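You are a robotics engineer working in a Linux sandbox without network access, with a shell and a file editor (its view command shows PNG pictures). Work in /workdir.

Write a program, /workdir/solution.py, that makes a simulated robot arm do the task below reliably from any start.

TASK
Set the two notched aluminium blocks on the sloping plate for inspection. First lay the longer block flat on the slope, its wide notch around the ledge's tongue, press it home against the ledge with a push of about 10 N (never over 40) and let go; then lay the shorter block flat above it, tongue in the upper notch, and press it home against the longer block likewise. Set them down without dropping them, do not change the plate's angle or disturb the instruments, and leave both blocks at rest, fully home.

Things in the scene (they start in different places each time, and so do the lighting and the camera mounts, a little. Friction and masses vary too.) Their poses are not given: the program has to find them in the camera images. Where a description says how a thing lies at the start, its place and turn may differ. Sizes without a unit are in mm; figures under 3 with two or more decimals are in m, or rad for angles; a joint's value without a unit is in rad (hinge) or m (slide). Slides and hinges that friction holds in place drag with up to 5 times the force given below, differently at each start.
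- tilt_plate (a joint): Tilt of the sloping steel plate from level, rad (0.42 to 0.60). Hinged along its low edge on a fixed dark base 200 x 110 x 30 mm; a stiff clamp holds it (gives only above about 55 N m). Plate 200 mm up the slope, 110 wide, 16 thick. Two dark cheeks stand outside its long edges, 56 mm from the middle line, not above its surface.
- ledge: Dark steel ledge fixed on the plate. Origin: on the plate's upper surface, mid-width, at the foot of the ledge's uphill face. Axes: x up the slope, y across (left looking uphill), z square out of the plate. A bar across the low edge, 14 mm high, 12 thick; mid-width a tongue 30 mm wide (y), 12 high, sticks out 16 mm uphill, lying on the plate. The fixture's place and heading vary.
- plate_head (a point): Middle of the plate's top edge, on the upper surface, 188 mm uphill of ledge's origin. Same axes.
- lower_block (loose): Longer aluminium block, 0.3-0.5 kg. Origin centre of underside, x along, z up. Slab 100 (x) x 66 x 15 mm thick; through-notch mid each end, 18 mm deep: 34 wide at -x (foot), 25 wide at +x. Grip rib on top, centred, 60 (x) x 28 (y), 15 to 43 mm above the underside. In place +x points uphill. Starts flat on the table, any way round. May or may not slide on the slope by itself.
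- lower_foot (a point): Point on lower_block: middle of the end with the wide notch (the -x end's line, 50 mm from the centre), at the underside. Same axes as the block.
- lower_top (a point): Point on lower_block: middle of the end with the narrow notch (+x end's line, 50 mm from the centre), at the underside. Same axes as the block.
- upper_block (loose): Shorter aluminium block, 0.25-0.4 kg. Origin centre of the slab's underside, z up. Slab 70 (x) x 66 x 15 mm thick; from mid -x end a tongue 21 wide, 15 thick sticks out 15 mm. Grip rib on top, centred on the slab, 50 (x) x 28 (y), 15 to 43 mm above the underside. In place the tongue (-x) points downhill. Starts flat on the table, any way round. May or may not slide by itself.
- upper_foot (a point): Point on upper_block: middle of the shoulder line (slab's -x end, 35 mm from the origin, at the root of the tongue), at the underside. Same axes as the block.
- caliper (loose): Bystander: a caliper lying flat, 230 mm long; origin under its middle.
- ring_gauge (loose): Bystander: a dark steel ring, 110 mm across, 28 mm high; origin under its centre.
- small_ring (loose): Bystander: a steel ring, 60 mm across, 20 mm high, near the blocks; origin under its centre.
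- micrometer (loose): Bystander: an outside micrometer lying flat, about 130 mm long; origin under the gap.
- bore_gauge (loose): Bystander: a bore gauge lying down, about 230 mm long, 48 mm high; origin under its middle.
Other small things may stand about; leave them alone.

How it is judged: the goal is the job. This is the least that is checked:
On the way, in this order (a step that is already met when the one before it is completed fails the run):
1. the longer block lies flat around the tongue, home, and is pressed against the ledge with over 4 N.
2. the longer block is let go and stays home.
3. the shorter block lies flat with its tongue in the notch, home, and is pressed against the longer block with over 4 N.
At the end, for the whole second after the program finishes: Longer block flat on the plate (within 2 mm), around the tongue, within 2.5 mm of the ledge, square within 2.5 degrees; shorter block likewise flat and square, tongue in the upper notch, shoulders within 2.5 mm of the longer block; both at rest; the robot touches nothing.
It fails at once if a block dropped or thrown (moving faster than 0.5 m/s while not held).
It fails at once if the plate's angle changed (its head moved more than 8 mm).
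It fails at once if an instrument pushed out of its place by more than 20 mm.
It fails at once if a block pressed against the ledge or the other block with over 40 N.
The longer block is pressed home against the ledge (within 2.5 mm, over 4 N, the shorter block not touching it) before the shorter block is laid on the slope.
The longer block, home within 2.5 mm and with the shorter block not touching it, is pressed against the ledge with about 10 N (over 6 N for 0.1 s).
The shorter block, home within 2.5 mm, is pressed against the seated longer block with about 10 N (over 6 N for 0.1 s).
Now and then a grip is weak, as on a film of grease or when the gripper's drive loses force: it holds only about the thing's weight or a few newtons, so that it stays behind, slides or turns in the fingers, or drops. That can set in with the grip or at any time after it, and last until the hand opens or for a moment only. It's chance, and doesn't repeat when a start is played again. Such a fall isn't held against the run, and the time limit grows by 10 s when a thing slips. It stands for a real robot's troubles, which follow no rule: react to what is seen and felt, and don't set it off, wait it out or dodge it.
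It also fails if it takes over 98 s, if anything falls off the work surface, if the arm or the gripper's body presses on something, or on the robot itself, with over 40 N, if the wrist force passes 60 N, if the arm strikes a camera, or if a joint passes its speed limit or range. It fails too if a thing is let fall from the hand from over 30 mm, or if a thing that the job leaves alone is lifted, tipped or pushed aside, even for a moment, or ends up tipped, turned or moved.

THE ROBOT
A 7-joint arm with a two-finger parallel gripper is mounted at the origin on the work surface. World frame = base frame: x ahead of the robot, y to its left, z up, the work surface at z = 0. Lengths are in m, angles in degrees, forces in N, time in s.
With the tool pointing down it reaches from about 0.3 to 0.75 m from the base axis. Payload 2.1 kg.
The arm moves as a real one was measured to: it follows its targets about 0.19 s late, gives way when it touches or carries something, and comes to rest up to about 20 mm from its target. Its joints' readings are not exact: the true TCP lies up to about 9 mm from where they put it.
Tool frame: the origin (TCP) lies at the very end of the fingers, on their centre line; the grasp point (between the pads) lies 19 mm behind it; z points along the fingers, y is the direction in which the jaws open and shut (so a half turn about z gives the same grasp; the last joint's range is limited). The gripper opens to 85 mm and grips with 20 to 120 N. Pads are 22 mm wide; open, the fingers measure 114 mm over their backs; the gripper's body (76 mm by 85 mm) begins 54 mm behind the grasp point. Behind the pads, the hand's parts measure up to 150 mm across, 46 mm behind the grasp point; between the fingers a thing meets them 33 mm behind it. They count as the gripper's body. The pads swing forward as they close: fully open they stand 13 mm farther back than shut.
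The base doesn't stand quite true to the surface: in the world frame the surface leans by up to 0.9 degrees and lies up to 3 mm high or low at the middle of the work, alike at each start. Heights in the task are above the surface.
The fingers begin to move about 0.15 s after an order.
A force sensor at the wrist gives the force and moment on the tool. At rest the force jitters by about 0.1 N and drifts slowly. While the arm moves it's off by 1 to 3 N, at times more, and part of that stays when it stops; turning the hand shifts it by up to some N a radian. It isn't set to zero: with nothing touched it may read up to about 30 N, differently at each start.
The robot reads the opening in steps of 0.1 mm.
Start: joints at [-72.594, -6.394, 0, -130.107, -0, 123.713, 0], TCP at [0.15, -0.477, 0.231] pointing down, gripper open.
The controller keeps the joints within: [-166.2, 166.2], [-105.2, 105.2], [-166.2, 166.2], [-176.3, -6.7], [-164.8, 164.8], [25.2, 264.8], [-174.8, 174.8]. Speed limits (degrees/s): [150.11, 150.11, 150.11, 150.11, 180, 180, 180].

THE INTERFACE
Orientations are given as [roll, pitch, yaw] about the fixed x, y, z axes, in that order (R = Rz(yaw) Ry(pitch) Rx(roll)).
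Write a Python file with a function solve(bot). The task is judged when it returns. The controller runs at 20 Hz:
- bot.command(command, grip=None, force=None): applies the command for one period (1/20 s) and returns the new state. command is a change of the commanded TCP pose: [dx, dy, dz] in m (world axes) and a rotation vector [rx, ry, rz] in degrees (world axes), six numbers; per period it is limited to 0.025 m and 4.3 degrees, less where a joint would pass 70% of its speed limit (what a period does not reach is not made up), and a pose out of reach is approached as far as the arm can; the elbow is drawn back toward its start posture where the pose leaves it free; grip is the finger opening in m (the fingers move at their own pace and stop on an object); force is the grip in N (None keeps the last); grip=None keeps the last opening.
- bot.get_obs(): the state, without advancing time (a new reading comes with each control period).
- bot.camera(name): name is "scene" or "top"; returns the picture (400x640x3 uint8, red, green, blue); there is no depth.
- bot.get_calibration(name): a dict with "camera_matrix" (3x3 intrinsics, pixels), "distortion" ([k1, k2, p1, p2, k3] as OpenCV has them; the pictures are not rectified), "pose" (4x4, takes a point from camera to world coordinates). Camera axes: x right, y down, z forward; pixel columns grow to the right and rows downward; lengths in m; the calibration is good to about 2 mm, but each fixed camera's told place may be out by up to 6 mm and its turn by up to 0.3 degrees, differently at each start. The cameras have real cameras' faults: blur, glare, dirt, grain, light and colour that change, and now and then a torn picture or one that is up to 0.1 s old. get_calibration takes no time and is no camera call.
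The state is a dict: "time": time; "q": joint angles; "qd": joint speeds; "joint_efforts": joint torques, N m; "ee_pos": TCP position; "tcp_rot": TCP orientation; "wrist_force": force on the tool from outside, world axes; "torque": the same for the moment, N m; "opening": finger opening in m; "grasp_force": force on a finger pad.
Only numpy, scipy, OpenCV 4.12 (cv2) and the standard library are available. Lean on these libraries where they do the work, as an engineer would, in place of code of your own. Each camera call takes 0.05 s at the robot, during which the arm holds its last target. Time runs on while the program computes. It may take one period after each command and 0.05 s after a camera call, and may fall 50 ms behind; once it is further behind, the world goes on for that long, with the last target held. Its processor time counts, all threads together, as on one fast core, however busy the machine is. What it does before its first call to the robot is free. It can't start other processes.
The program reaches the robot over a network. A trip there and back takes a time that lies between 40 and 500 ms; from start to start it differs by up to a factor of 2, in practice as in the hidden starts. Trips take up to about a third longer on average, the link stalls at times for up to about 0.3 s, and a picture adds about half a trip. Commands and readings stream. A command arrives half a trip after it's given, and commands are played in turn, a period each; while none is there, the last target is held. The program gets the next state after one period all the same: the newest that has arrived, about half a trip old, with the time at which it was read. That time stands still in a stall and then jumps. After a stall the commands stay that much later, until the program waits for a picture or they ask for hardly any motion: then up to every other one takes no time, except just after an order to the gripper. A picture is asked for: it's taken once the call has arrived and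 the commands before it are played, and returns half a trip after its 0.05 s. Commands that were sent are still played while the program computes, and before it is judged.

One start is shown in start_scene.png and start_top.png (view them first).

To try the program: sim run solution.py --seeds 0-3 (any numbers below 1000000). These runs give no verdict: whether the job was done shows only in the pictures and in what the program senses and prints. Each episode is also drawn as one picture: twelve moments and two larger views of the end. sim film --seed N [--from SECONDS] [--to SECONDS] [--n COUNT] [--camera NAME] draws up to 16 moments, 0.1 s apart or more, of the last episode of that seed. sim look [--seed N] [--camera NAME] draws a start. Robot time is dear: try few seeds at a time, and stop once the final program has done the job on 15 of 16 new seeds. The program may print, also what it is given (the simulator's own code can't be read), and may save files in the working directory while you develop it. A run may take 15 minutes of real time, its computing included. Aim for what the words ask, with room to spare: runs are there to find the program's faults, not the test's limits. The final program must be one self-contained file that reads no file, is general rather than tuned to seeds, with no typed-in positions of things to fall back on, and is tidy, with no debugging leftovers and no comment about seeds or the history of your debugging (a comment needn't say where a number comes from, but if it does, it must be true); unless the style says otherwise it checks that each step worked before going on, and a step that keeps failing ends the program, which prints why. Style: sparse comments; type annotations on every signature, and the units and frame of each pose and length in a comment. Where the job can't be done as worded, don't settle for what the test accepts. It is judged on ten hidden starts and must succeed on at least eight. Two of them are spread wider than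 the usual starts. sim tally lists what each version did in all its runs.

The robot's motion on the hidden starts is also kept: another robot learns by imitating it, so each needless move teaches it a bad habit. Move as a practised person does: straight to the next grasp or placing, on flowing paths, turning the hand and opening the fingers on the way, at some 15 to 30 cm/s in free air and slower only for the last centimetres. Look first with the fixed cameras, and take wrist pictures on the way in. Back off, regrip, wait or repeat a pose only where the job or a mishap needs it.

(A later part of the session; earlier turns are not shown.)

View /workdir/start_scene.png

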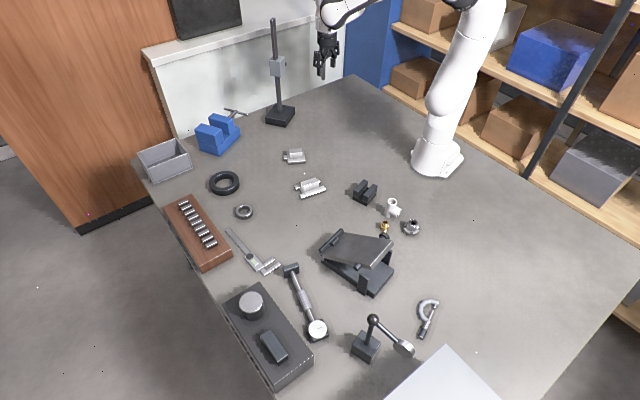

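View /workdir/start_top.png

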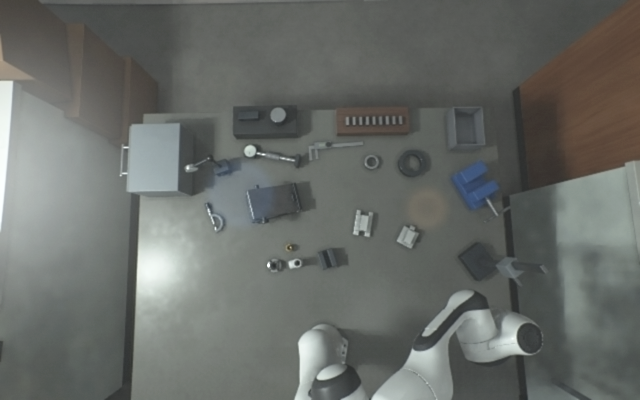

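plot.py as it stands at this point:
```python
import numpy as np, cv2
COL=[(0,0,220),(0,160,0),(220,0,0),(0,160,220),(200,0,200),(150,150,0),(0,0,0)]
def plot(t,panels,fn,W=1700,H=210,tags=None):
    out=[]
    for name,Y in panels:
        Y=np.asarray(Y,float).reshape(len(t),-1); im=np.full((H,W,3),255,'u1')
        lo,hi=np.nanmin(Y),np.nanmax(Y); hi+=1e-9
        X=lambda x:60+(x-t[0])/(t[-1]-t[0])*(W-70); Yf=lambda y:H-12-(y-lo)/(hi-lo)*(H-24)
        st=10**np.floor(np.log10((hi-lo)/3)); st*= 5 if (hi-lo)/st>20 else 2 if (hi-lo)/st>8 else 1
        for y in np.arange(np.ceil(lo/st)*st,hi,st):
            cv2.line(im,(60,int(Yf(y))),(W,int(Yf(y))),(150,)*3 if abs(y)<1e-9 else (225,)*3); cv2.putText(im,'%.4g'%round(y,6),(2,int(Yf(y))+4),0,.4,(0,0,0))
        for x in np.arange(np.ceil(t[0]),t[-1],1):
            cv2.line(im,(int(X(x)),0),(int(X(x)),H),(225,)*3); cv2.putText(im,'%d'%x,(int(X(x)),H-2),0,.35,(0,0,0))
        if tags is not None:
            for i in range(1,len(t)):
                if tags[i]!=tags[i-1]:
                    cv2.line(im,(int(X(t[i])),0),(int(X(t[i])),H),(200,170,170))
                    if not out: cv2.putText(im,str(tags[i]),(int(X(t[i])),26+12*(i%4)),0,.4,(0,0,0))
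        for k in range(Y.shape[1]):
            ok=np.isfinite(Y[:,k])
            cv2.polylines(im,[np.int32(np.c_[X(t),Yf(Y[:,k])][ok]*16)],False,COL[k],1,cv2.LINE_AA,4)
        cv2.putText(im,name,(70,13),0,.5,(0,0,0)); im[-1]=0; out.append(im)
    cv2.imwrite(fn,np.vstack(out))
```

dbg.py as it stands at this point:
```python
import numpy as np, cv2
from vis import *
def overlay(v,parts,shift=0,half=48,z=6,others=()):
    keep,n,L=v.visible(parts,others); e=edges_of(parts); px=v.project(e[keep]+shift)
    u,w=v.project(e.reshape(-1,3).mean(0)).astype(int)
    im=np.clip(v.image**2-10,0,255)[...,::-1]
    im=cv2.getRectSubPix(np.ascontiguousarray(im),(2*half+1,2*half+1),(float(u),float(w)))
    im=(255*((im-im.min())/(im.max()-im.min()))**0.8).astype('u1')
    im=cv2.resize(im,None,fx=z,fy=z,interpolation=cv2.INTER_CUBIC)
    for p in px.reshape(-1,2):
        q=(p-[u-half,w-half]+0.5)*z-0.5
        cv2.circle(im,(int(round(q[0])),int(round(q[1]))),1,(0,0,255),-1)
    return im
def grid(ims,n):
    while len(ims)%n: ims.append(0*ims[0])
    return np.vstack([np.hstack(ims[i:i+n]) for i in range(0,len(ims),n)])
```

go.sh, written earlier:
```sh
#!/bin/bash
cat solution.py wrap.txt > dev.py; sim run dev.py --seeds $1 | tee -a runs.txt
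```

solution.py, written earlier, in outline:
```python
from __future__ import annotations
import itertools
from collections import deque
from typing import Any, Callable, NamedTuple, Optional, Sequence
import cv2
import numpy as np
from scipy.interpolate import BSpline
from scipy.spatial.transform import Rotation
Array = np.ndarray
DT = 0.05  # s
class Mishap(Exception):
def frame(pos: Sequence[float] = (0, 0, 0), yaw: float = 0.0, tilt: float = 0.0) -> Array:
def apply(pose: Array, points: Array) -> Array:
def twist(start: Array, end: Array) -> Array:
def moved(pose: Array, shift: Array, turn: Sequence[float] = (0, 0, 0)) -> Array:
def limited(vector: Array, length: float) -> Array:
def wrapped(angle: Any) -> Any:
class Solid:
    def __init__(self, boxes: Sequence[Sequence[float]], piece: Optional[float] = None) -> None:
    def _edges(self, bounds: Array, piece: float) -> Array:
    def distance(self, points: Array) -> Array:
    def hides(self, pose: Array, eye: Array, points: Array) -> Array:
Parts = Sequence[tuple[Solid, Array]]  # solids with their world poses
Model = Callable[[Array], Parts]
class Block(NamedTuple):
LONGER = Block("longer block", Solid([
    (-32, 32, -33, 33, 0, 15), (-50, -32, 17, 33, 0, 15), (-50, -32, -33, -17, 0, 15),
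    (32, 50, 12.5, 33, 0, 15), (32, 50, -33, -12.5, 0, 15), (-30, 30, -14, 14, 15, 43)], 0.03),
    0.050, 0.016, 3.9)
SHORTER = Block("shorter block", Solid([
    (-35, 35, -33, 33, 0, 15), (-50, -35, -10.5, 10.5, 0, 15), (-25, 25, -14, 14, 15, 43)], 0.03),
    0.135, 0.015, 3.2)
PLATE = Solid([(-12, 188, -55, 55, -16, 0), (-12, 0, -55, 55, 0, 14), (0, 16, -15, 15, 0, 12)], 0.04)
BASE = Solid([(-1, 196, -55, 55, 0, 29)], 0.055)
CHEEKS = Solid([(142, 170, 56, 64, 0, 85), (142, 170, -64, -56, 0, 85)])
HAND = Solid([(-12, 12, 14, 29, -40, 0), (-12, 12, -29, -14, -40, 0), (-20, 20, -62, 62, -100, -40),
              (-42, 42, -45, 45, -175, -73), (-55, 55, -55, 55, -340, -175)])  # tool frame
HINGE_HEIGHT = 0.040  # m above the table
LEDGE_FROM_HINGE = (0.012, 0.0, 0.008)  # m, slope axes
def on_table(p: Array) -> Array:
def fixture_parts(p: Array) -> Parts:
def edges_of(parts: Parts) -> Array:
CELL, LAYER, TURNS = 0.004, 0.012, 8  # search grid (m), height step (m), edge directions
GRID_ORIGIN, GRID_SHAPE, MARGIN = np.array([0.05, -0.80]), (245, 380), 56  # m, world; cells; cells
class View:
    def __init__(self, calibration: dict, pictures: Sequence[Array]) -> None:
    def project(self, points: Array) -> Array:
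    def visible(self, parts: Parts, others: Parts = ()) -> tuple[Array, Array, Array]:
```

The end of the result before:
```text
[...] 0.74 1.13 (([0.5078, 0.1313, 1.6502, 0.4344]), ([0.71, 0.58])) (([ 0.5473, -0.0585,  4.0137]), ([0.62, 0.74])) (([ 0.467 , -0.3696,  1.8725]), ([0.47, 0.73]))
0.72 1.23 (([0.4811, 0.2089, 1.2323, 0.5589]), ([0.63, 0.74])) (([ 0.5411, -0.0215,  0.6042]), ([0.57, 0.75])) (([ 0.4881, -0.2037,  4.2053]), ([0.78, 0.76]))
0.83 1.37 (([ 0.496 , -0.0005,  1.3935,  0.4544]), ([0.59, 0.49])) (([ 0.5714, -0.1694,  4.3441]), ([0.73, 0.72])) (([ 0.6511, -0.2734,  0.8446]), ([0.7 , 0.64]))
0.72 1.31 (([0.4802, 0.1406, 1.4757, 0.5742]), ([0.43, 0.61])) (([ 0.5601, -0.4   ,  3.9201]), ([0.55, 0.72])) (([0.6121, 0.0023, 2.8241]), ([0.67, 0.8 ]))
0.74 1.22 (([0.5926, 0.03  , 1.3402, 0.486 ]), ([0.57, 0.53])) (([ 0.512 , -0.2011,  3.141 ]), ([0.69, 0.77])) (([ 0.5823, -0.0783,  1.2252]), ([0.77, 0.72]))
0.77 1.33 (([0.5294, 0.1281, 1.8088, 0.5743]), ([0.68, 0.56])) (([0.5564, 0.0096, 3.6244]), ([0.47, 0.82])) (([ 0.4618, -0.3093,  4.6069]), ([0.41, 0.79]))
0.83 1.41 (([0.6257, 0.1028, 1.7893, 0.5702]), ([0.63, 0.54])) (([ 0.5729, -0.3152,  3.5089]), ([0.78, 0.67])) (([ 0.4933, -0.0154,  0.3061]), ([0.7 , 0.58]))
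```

```bash
cd /workdir; cat > show.py <<'E'
import pickle,sys,glob
from plot import *
import solution as S
f=sys.argv[1] if len(sys.argv)>1 and sys.argv[1].endswith('pkl') else sorted(glob.glob('logs/r*.pkl'))[-1]
D=pickle.load(open(f,'rb'));L=D['L']
a=[x for x in sys.argv[1:] if not x.endswith('pkl')]
fx=[n for n in D['N'] if n[1]=='fit'][0][2][0]; sl=S.fixture_parts(fx[0])[0][1]
def pose(o):
    p=S.frame(o['ee_pos']);p[:3,:3]=S.Rotation.from_euler('xyz',o['tcp_rot'],degrees=True).as_matrix();return p
lag=[n for n in D['N'] if n[1]=='fit'][0][2][-1]
E=np.array([S.twist(L[max(i-lag+1,0)]['goal'],pose(l)) for i,l in enumerate(L)])
g=lambda k:np.array([l[k] for l in L]); t=g('time')
X=np.array([np.array(l['x']) if l['x'] is not None else np.full((5,3),np.nan) for l in L])
m=(t>float(a[0]))&(t<float(a[1])) if a else t>-1
R=sl[:3,:3]; P=g('ee_pos'); sp=np.r_[0,np.linalg.norm(np.diff(P,axis=0),axis=1)/np.maximum(np.diff(t),.03)]
rel=np.array([S.Rotation.from_matrix(R.T@pose(l)[:3,:3]@np.diag([1,-1,-1.])@(np.eye(3) if pose(l)[:3,0]@R[:,0]>0 else np.diag([-1,-1,1.]))).as_rotvec(degrees=True) for l in L])
loc=(P-sl[:3,3])@R*1e3
pan=[('pos err mm (slope axes)',(E[:,:3]@R*1e3).clip(-8,8)),('rot err deg',np.degrees(E[:,3:]@R).clip(-2.5,2.5)),('rot rel slope',rel.clip(-4,4)),('tcp slope u/10,v,n-20',(loc*[.1,1,1]-[0,0,20]).clip(-20,20)),('speed,z',np.c_[sp,P[:,2]]),('Fworld',g('wrist_force')-g('wrist_force')[0]),('felt F, push',np.c_[X[:,0],X[:,4]]),('felt M',X[:,1]),('open,grip',np.c_[g('opening')*1e3,g('grasp_force')])]
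plot(t[m],[(n,y[m]) for n,y in pan],'z1.png',tags=g('tag')[m],H=190)
E
./go.sh 3; python3 show.py
```

View /workdir/z1.png

```text
seed 3: ran (37.33 s, 1.68 s of it while the program computed)
  peaks (forces smoothed over 0.04 s; joint_speed as a share of its limit): {'wrist_N': 10.36, 'joint_speed': 0.37}
  printed:
    2.4 fit (array([0.5078, 0.1313, 1.6502, 0.4344]), array([0.71, 0.58])) (array([ 0.5473, -0.0585,  4.0137]), array([0.62, 0.74])) (array([ 0.467 , -0.3696,  1.8725]), array([0.47, 0.73])) 6
    12.7 seen (array([ 0.0834,  0.0043, -0.0105]), array([0.5 , 0.42])) [ 0.0832 -0.0014  0.003 ]
    15.4 press [ 0.057  -0.0003 -0.0002]
    17.3 seen (array([ 0.0539, -0.003 , -0.0153]), array([0.6 , 0.09])) [ 0.0561 -0.0013  0.0013]
    28.1 seen (array([ 0.1786,  0.019 , -0.0118]), array([0.35, 0.32])) [ 0.1669 -0.0068  0.0069]
    31.4 press [ 0.1591 -0.0024  0.0003]
    33.4 seen (array([ 0.1358, -0.0242,  0.0033]), array([0.43, 0.23])) [ 0.1553 -0.0013  0.0011]
    logs/r17992166750.pkl
seed 3 drawn, picture: /workdir/pics/film_12_3.png
1 run
```

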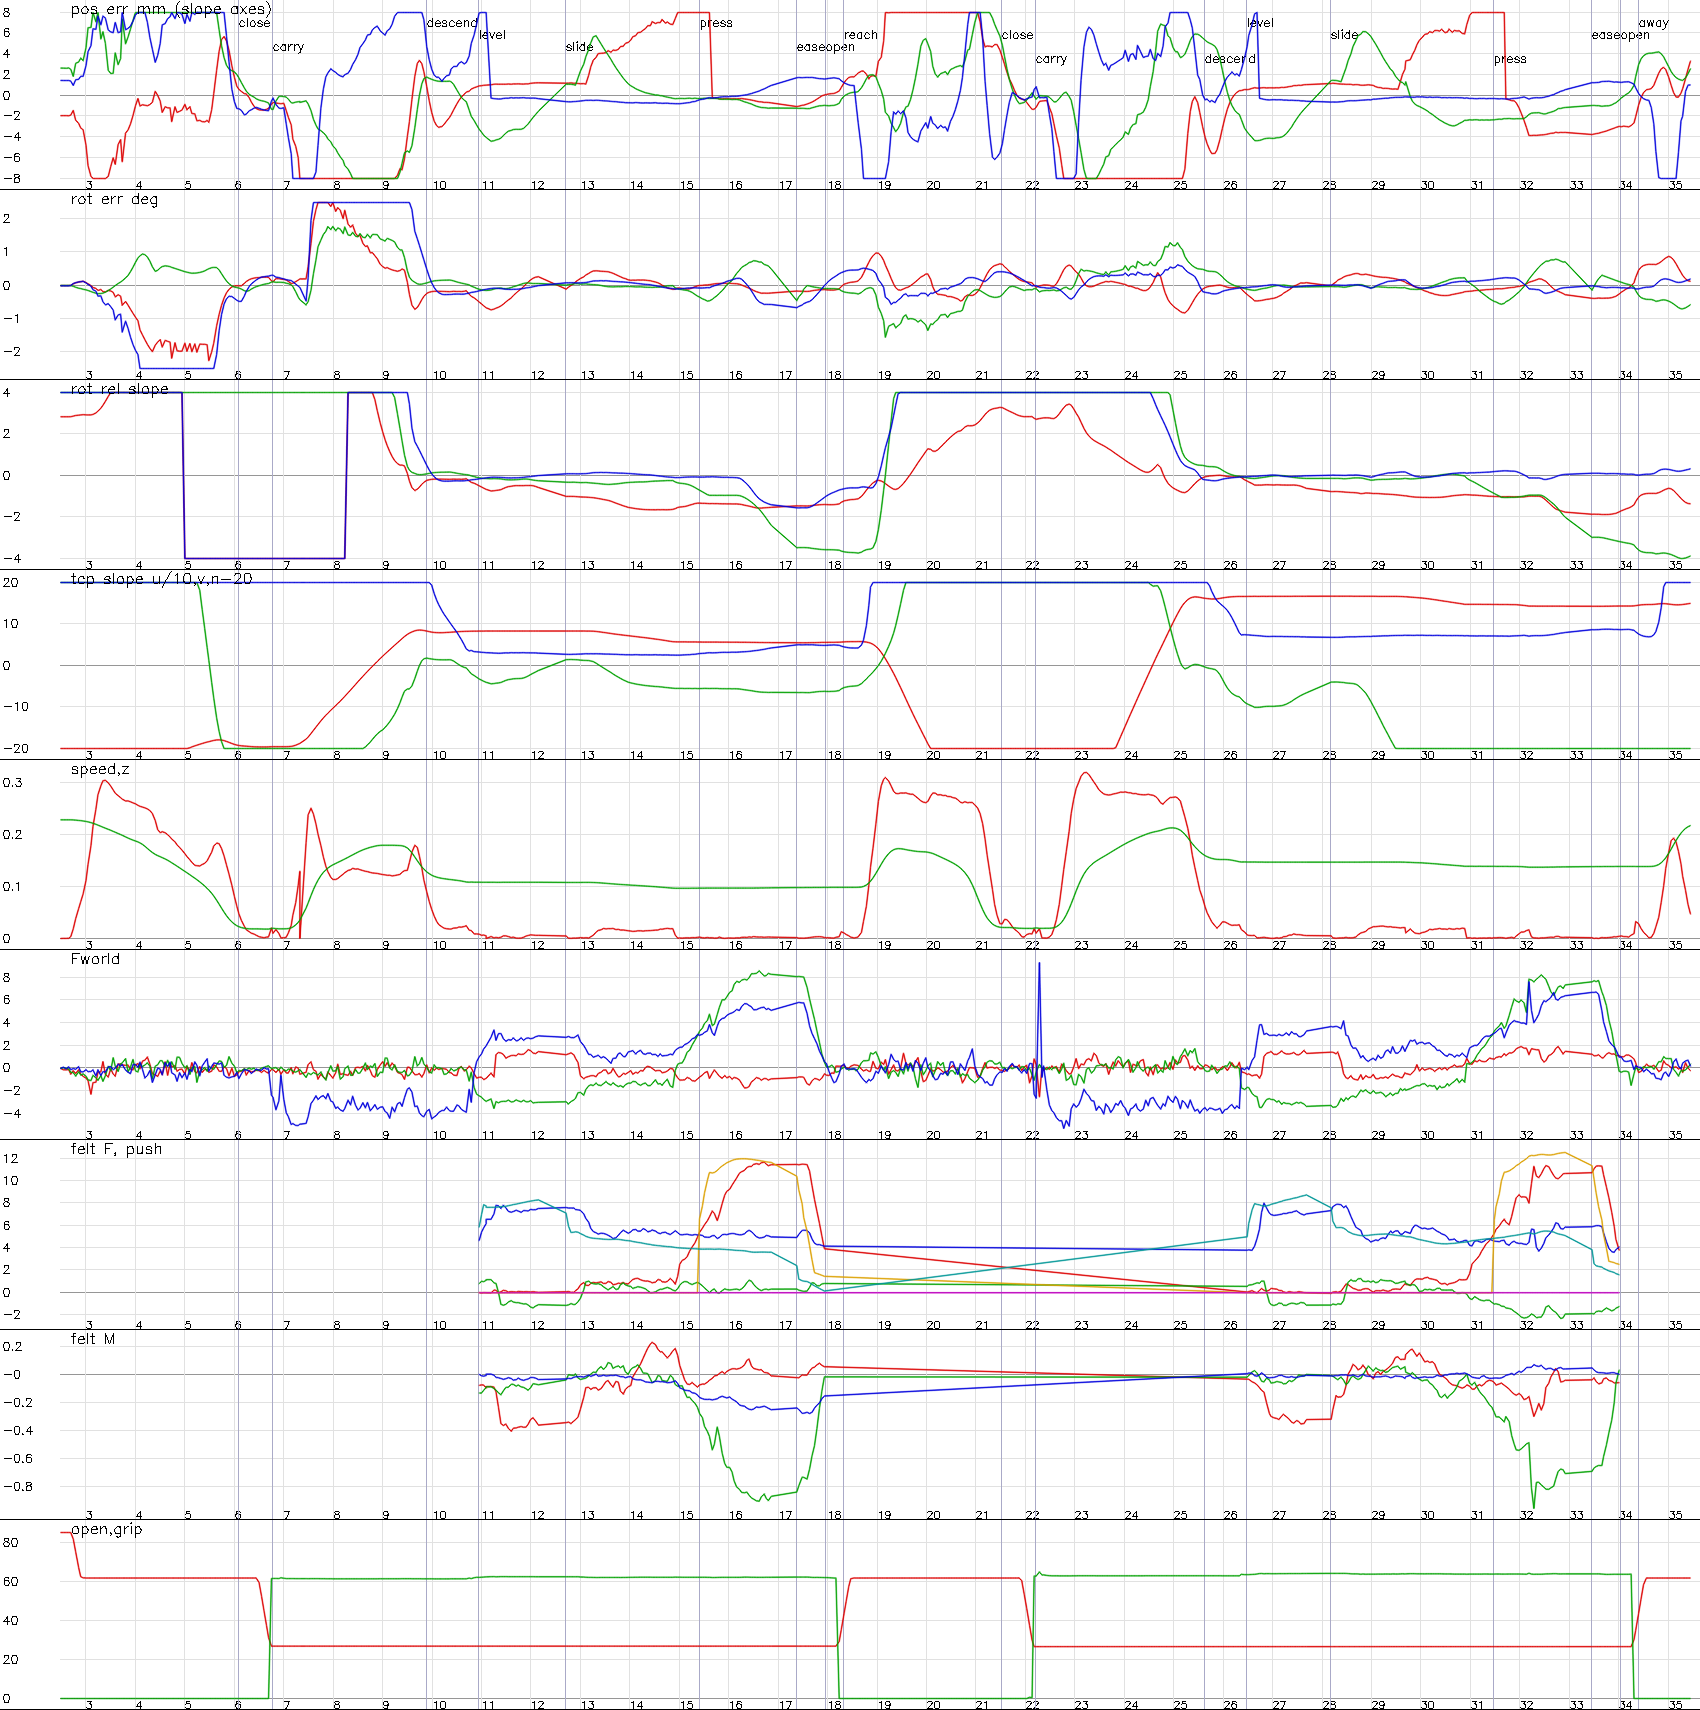

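```bash
cd /workdir; cat > dbg.py <<'E'
import numpy as np, cv2, pickle, glob
import solution as S
np.set_printoptions(precision=4,suppress=True,linewidth=220)
def pose(o):
    p=S.frame(o['ee_pos']);p[:3,:3]=S.Rotation.from_euler('xyz',o['tcp_rot'],degrees=True).as_matrix();return p
def overlay(v,parts,shift=0,half=48,z=6,others=(),at=None,draw=True):
    keep,n,L=v.visible(parts,others); e=S.edges_of(parts); px=v.project(e[keep]+shift)
    u,w=v.project(e.reshape(-1,3).mean(0) if at is None else at).astype(int)
    im=np.clip(v.image**2-10,0,255)[...,::-1]
    im=cv2.getRectSubPix(np.ascontiguousarray(im),(2*half+1,2*half+1),(float(u),float(w)))
    im=(255*((im-im.min())/(im.max()-im.min()))**0.8).astype('u1')
    im=cv2.resize(im,None,fx=z,fy=z,interpolation=cv2.INTER_CUBIC)
    for p in px.reshape(-1,2) if draw else ():
        q=(p-[u-half,w-half]+0.5)*z-0.5
        cv2.circle(im,(int(round(q[0])),int(round(q[1]))),1,(0,0,255),-1)
    return im
def grid(ims,n):
    while len(ims)%n: ims.append(0*ims[0])
    return np.vstack([np.hstack(ims[i:i+n]) for i in range(0,len(ims),n)])
def load(k=-1):
    f=k if isinstance(k,str) else sorted(glob.glob('logs/r*.pkl'))[k]
    D=pickle.load(open(f,'rb')); G={}
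    for n,i,o,im in D['I']: G.setdefault(i,{}).setdefault(n,[]).append((o,im))
    D['looks']=[(i,[S.View(D['cal'][n],[x[1] for x in g[n]]) for n in g],list(g.values())[-1][-1][0]) for i,g in G.items()]
    return D
E
cat > s2.py <<'E'
from dbg import *
D=load(); fx=S.Fit(*D['N'][0][2][0]); parts=S.fixture_parts(fx.params); sl=parts[0][1]
seen=[n for n in D['N'] if n[1]=='seen']; ims=[[],[]]
for k,(i,V,o) in enumerate(D['looks'][1:]):
    B=S.LONGER if k<2 else S.SHORTER
    p=seen[k][2][0][0] if k<len(seen) else [B.home,0,0]
    for j,v in enumerate(V):
        ims[j].append(overlay(v,[(B.solid,sl@S.frame((p[0],p[1],0),p[2]))],fx.shifts[j],half=38,z=5,others=[(S.HAND,pose(o))],at=S.apply(sl,np.array([.09,0,.02]))))
cv2.imwrite('z1.png',grid(ims[0]+ims[1],5))
L=D['L']; 
for tags in(('reach',),('carry',)):
    m=[l for l in L if l['tag'] in tags][10:]
    A=np.concatenate([np.c_[np.eye(3),np.cross(pose(l)[:3,2],[0,0,-1.]),np.cross(pose(l)[:3,0],[0,0,-1.]),np.cross(pose(l)[:3,1],[0,0,-1.])] for l in m]); b=np.concatenate([l['torque'] for l in m])
    x=np.linalg.lstsq(A,b,rcond=None)[0]; print(tags,x,(A@x-b).std(),np.median([l['wrist_force'] for l in m],0))
for l in L:
    if l['tag'] in('descend','open','away'): print(l['tag'],l['time'],l['wrist_force'],l['torque'],pose(l)[:3,2])
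E
python3 s2.py | awk 'NR<3||NR%3==0'
```

View /workdir/z1.png

```text
('reach',) [-0.0351 -0.0042  0.0106  1.2456  0.005   0.0551] 0.02322698868228173 [3.0264 0.0229 0.1235]
('carry',) [-0.0768 -0.0307  0.0041  2.0206  0.0061  0.0404] 0.05117853964948392 [ 3.1537 -0.0558 -3.0381]
descend 9.8833 [ 3.3824  0.0482 -3.4965] [-0.9846 -0.1473  0.023 ] [-0.0292  0.4187 -0.9077]
descend 10.0333 [ 2.9367  0.2676 -3.9993] [-1.0222 -0.166   0.0102] [-0.0302  0.4176 -0.9081]
descend 10.1917 [ 3.0765 -0.076  -3.4347] [-1.0029 -0.1586 -0.0105] [-0.0301  0.4173 -0.9083]
descend 10.3417 [ 2.7081 -0.3047 -3.452 ] [-1.01  -0.144  0.008] [-0.0299  0.4172 -0.9083]
descend 10.4917 [ 2.4539 -0.164  -2.9532] [-0.9982 -0.1459  0.0087] [-0.0301  0.4181 -0.9079]
descend 10.6417 [ 2.8617 -0.1721 -3.4942] [-0.9833 -0.1596  0.0062] [-0.0303  0.419  -0.9075]
descend 10.7833 [ 3.1286 -0.3763 -2.7096] [-0.9916 -0.1871 -0.0145] [-0.0277  0.4203 -0.907 ]
open 17.9667 [2.4899 0.0865 0.6887] [-0.7466  0.0529 -0.0158] [-0.0128  0.4768 -0.8789]
open 18.1167 [ 2.6399  0.0604 -0.9777] [-0.8604 -0.0431 -0.0217] [-0.0129  0.4769 -0.8789]
open 18.2667 [ 3.2812 -0.0907  0.4716] [-0.6739 -0.0904  0.0112] [-0.015   0.4777 -0.8784]
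descend 25.7167 [ 3.1844 -0.2784 -3.2319] [-0.9678 -0.1674 -0.0109] [-0.0324  0.4128 -0.9102]
descend 25.8667 [ 2.9371 -0.4869 -3.3541] [-0.9934 -0.129   0.0133] [-0.033   0.4133 -0.91  ]
descend 26.025 [ 3.1778  0.1694 -3.3564] [-0.9491 -0.1645 -0.007 ] [-0.0327  0.4167 -0.9084]
descend 26.1667 [ 3.5808  0.2222 -2.9148] [-0.9545 -0.1898  0.0071] [-0.0321  0.4191 -0.9074]
descend 26.3167 [ 3.6238 -0.0767 -3.2505] [-0.9569 -0.1772  0.0013] [-0.0327  0.4204 -0.9068]
open 34.0417 [ 4.1028 -0.3767  1.2856] [-0.7692 -0.3421 -0.0902] [-0.0077  0.4716 -0.8818]
open 34.1917 [ 4.2582 -0.3728  0.9093] [-0.8173 -0.3234 -0.0618] [-0.0102  0.4725 -0.8813]
open 34.3333 [3.5833 0.0323 0.5062] [-0.6221 -0.0898  0.0055] [-0.0158  0.4749 -0.8799]
away 34.4917 [ 3.1056  0.085  -0.016 ] [-0.6293 -0.1303 -0.0033] [-0.0223  0.4782 -0.878 ]
away 34.65 [ 3.2499  0.1121 -0.2068] [-0.6542 -0.1176  0.0034] [-0.023   0.4785 -0.8778]
away 34.8 [ 2.8052  0.5444 -0.6358] [-0.6268 -0.1061  0.0072] [-0.0238  0.4791 -0.8774]
away 34.9417 [ 3.4736  0.8332 -0.0591] [-0.6297 -0.1124 -0.006 ] [-0.0266  0.4786 -0.8776]
away 35.1 [ 3.1755 -0.127   0.8235] [-0.6523 -0.1171 -0.0068] [-0.0257  0.4804 -0.8767]
away 35.25 [ 3.1399 -0.2186  0.2403] [-0.6683 -0.0973 -0.0112] [-0.0192  0.4831 -0.8754]
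away 35.3917 [3.1019 0.0375 0.9944] [-0.6495 -0.0953  0.0047] [-0.0149  0.4823 -0.8759]
```

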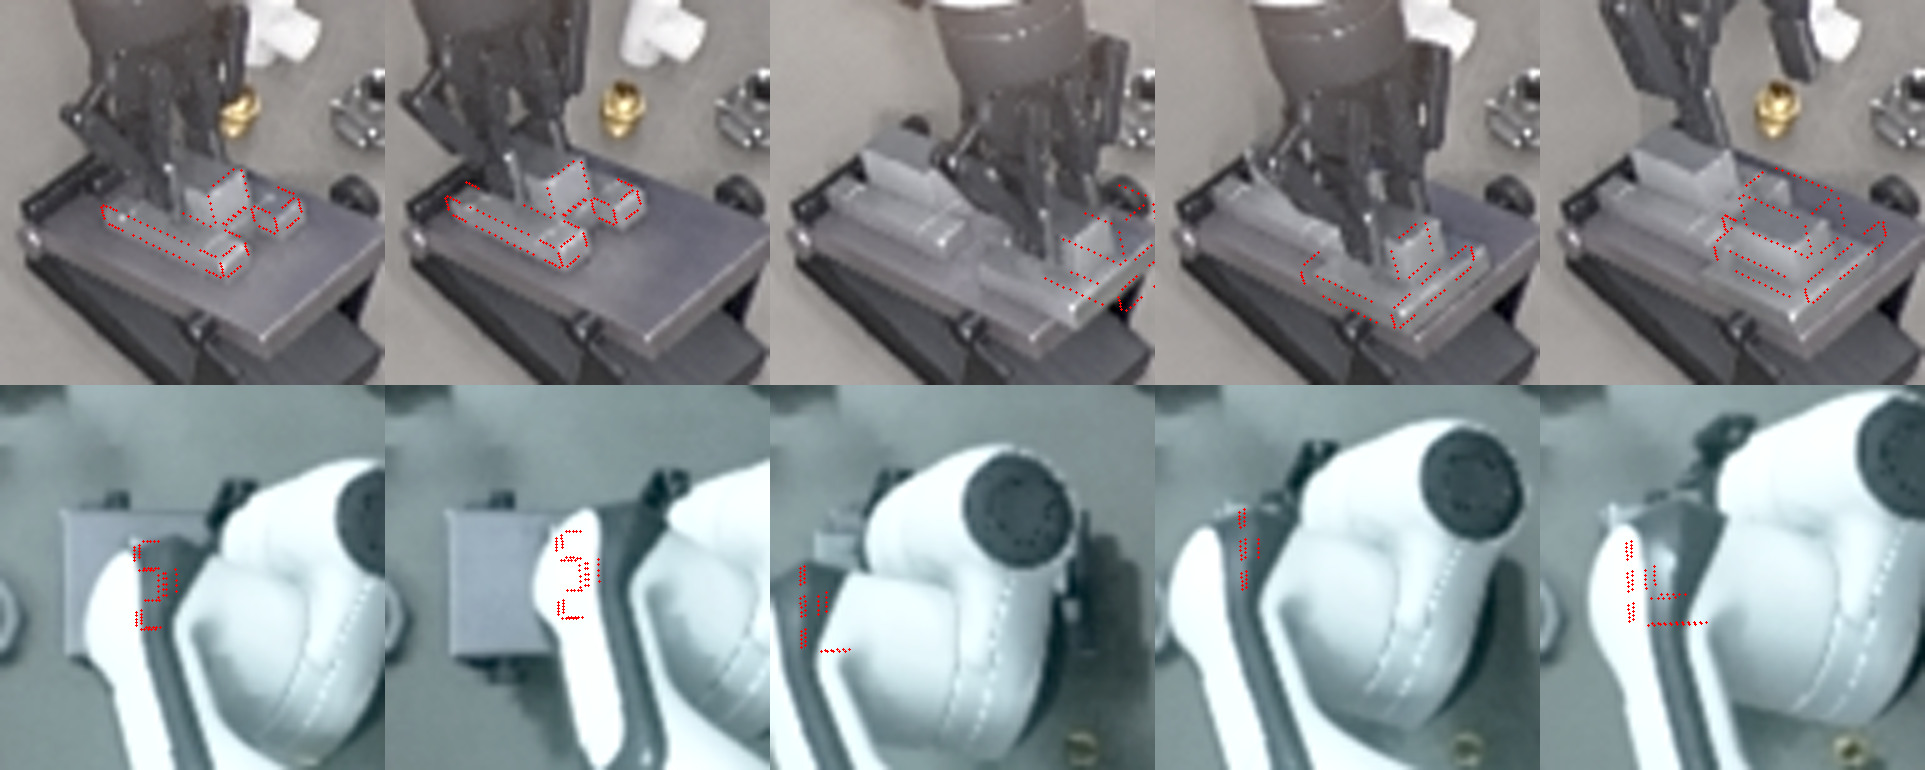

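```bash
cd /workdir; cat > a5.py <<'E'
from dbg import *
from plot import *
import sys
def analyse(D,delay=None):
    L=D['L']; g=lambda k:np.array([l[k] for l in L])
    t=g('time');q=np.radians(g('q'));qv=np.radians(g('qd'));tau=g('joint_efforts')
    qd=S.START_JOINTS.copy();T=S.kinematics(qd)[0];QD=[]
    for l in L:
        T=S.moved(T,l['cmd'][:3],np.radians(l['cmd'][3:]))
        for it in range(2):
            P,J,_=S.kinematics(qd);Ji=np.linalg.pinv(J);qd=qd+Ji@S.twist(P,T)
            if it==0: qd+=(np.eye(7)-Ji@J)[:,2]*(-.039*qd[2])
        QD.append(qd)
    QD=np.array(QD);KK=[S.kinematics(x) for x in q];JJ=np.array([k[1] for k in KK]);JF=np.array([k[2] for k in KK])
    K=S.JOINT_STIFFNESS+JF.transpose(0,2,1)@S.FLANGE_STIFFNESS@JF;Dm=np.diag([4,6,5,5,3,2,1.])+JF.transpose(0,2,1)@np.diag([37.]*3+[2]*3)@JF
    i=np.arange(len(L)); best=None
    for d in np.arange(2,7,.25):
        e=np.array([np.interp(i-d,i,QD[:,j]) for j in range(7)]).T-q
        pd=np.einsum('nij,nj->ni',K,e)-np.einsum('nij,nj->ni',Dm,qv)
        s=np.median(np.abs(np.diff((tau-pd)[:,6])))+np.abs(tau-pd-np.median(tau-pd,0))[:,6].mean()
        if best is None or s<best[0]: best=(s,d,pd)
    F=g('wrist_force')-g('wrist_force')[0]
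    net=best[2]+np.einsum('nij,ni->nj',JJ[:,:3],F)
    return t,q,qv,net,g('drag'),g('tag'),best[1]
if __name__=='__main__':
    t,q,qv,net,drag,tag,d=analyse(load());print(d)
    m=(t>float(sys.argv[1]))&(t<float(sys.argv[2]))
    plot(t[m],[('j%d net,vel,ff'%(j+1),np.c_[(net[:,j]-S.JOINT_BIAS[j]).clip(-2,2),(qv[:,j]*20).clip(-1.5,1.5),drag[:,j]*S.JOINT_FRICTION[j]][m]) for j in range(7)],'z1.png',tags=tag[m],H=220)
E
python3 a5.py 5 20
```

View /workdir/z1.png

```text
4.0
```

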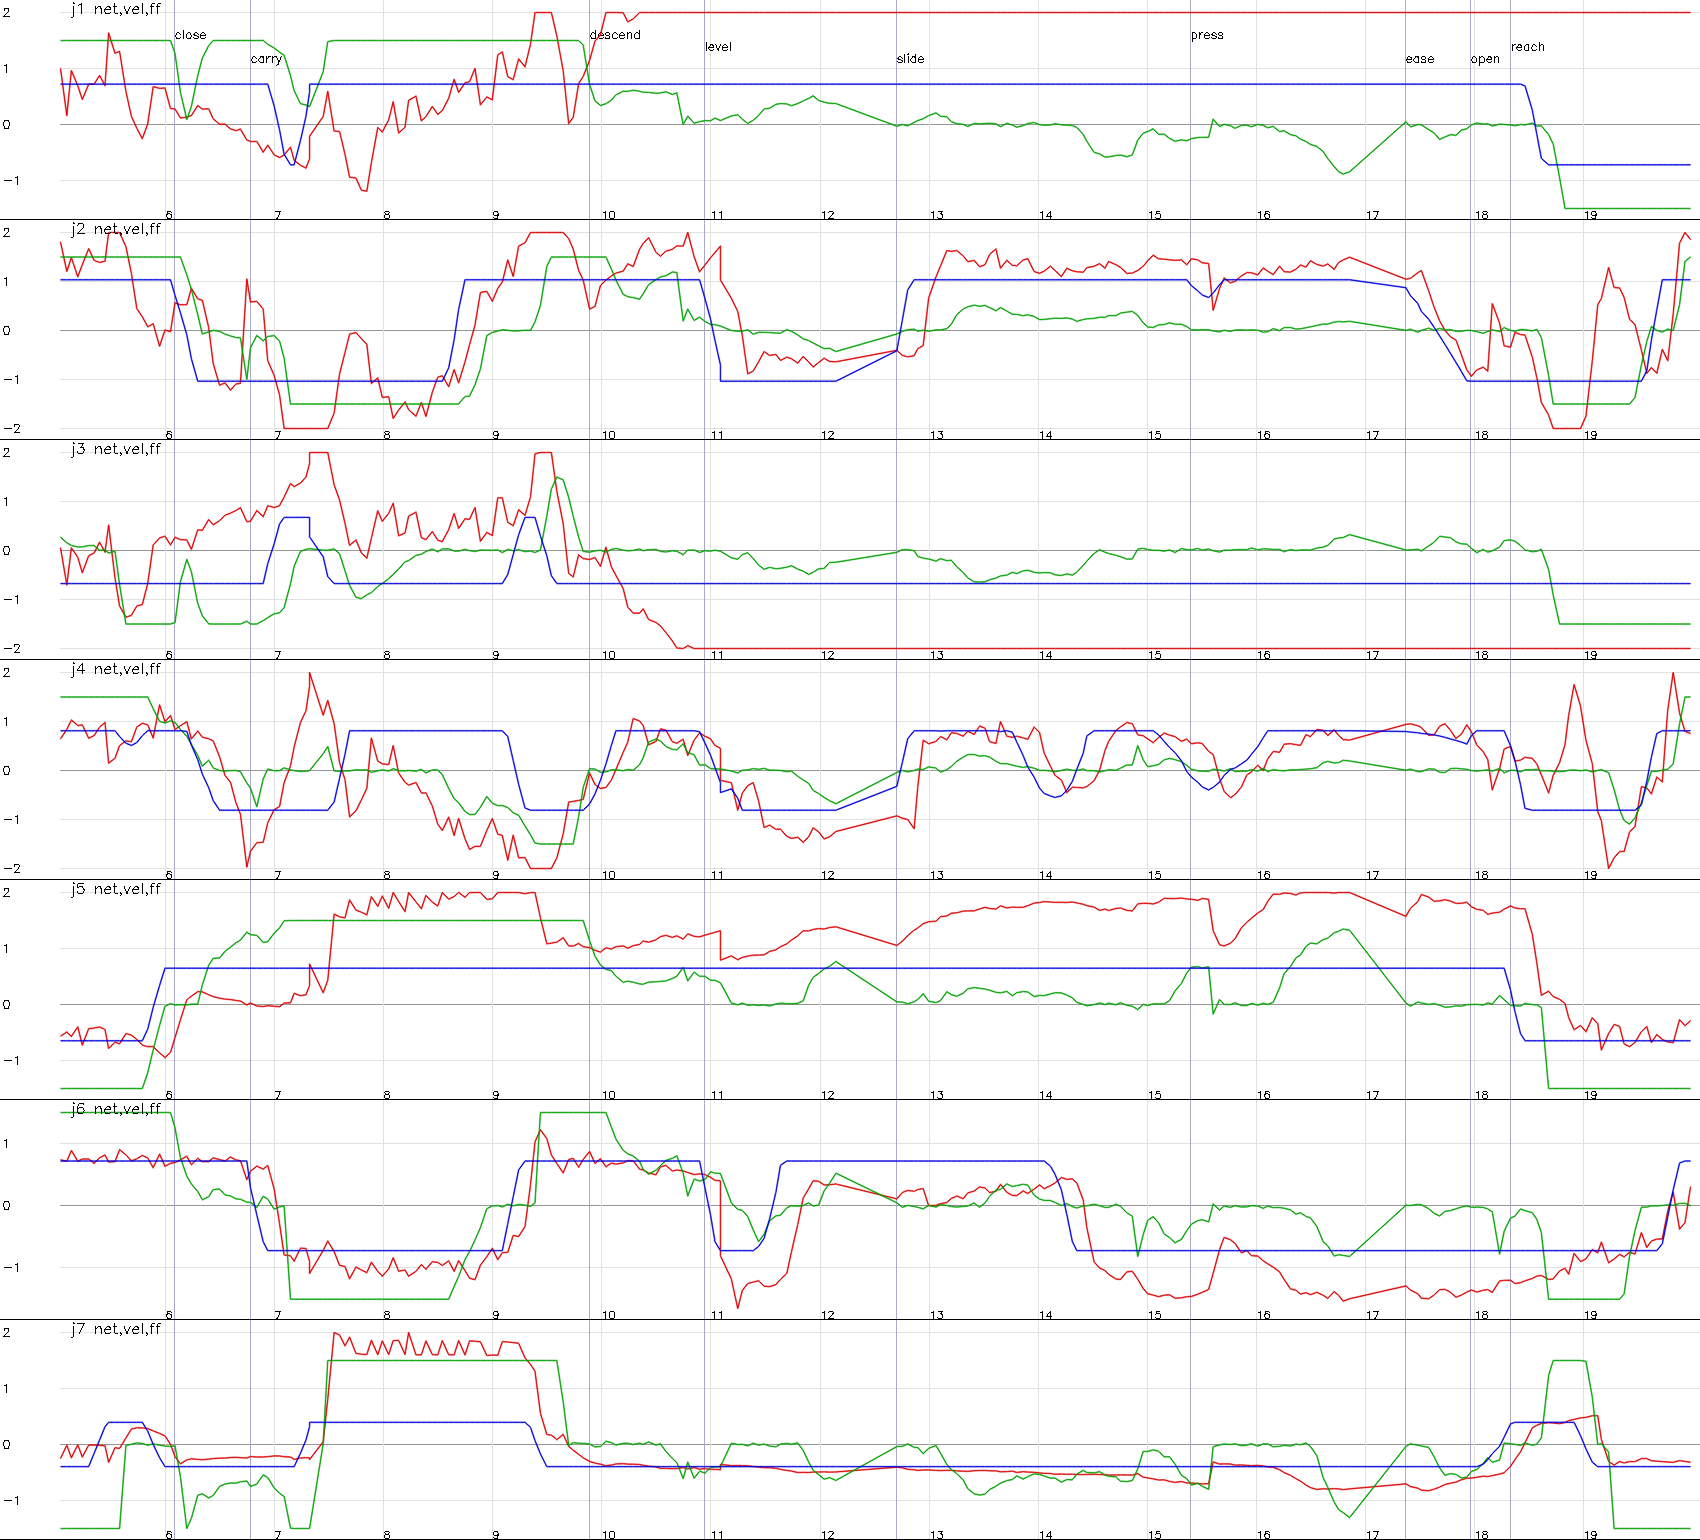

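```bash
cd /workdir; cat > a6.py <<'E'
from dbg import *
from plot import *
from scipy.optimize import least_squares
D=load();L=D['L'];L1=pickle.load(open('logs/exp1.pkl','rb'))[0]
A=[];b=[]
for LL in (L1,L):
    q=np.radians([l['q'] for l in LL]); 
    N=[]
    for x in q:
        n=np.linalg.svd(S.kinematics(x)[1])[2][-1]; N.append(n*np.sign(n[2]))
    N=np.array(N); s=np.cumsum(np.r_[0,np.sum((N[1:]+N[:-1])/2*np.diff(q,axis=0),1)]); X=np.cumsum(N*(S.START_JOINTS-q),0)
    A.append(X[20:]-X[:-20]);b.append(s[20:]-s[:-20])
    print(np.degrees(q[::60]).round(0),N[::60].round(2)[-6:])
A=np.concatenate(A);b=np.concatenate(b)
for c in ([2],[2,4],[1,2,3,4,5],range(7)):
    c=list(c);x=np.linalg.lstsq(A[:,c],b,rcond=None)[0];print(c,x,(A[:,c]@x-b).std(),b.std())
E
python3 a6.py
```

```text
[[ -73.   -6.    0. -130.    0.  124.    0.]
 [ -34.    1.   19. -139.   -1.  140.  -42.]
 [ -15.   15.    8. -124.   -4.  140.  -53.]
 [ -10.   12.    3. -128.   -2.  140.  -54.]
 [  -8.   13.    0. -128.   -1.  140.  -57.]
 [  -7.   13.    1. -127.   -1.  140.  -57.]
 [  -9.   14.    1. -127.    5.  141.  -61.]
 [  -6.   15.   -0. -124.   -1.  137.  -55.]
 [  -6.   12.   -0. -128.    0.  142.  -57.]
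 [  -6.   13.   -0. -127.    0.  140.  -56.]
 [  -6.   20.   -0. -127.    0.  147.  -56.]
 [  -6.   24.   -0. -127.    0.  152.  -56.]
 [  -6.   24.   -0. -127.    0.  152.  -56.]] [[-0.67 -0.    0.68  0.   -0.25 -0.    0.18]
 [-0.68 -0.    0.68 -0.   -0.24  0.    0.17]
 [-0.68 -0.    0.68 -0.   -0.24  0.    0.17]
 [-0.63 -0.    0.61 -0.   -0.39  0.    0.27]
 [-0.59 -0.    0.56 -0.   -0.48  0.    0.33]
 [-0.59 -0.    0.56 -0.   -0.48  0.    0.33]]
[[ -73.   -6.    0. -130.    0.  124.   -0.]
 [ -28.   12.   19. -131.   -7.  142.  -45.]
 [  -9.    5.    9. -127.   14.  131.    4.]
 [   4.   11.   10. -131.   38.  141.   70.]
 [   5.   12.    7. -132.   40.  142.   65.]
 [   2.   12.    8. -132.   43.  139.   62.]
 [ -30.   28.   -8. -119.    7.  145.   29.]
 [ -13.   -3.   11. -132.   21.  125.   66.]
 [  10.   10.   12. -128.   35.  140.   81.]
 [  12.   12.    8. -125.   35.  139.   78.]
 [  11.   12.    8. -126.   41.  139.   73.]] [[-0.68  0.02  0.69 -0.02 -0.18  0.09  0.11]
 [-0.58 -0.04  0.58 -0.01 -0.47  0.03  0.32]
 [-0.71 -0.01  0.7   0.    0.05 -0.01 -0.04]
 [-0.69  0.02  0.7  -0.02 -0.16  0.06  0.1 ]
 [-0.68  0.02  0.69 -0.02 -0.19  0.08  0.12]
 [-0.68  0.01  0.7  -0.02 -0.17  0.08  0.11]]
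[2] [0.0265] 0.027626492816641195 0.05081964544353309
[2, 4] [0.0336 0.0246] 0.010168582993171266 0.05081964544353309
[1, 2, 3, 4, 5] [ 0.0103  0.0335 -0.2599  0.0581  0.1747] 0.00973488471630506 0.05081964544353309
[0, 1, 2, 3, 4, 5, 6] [ 0.0001  0.0057  0.034  -0.2645  0.0532  0.1577 -0.0008] 0.009672160910792435 0.05081964544353309
```

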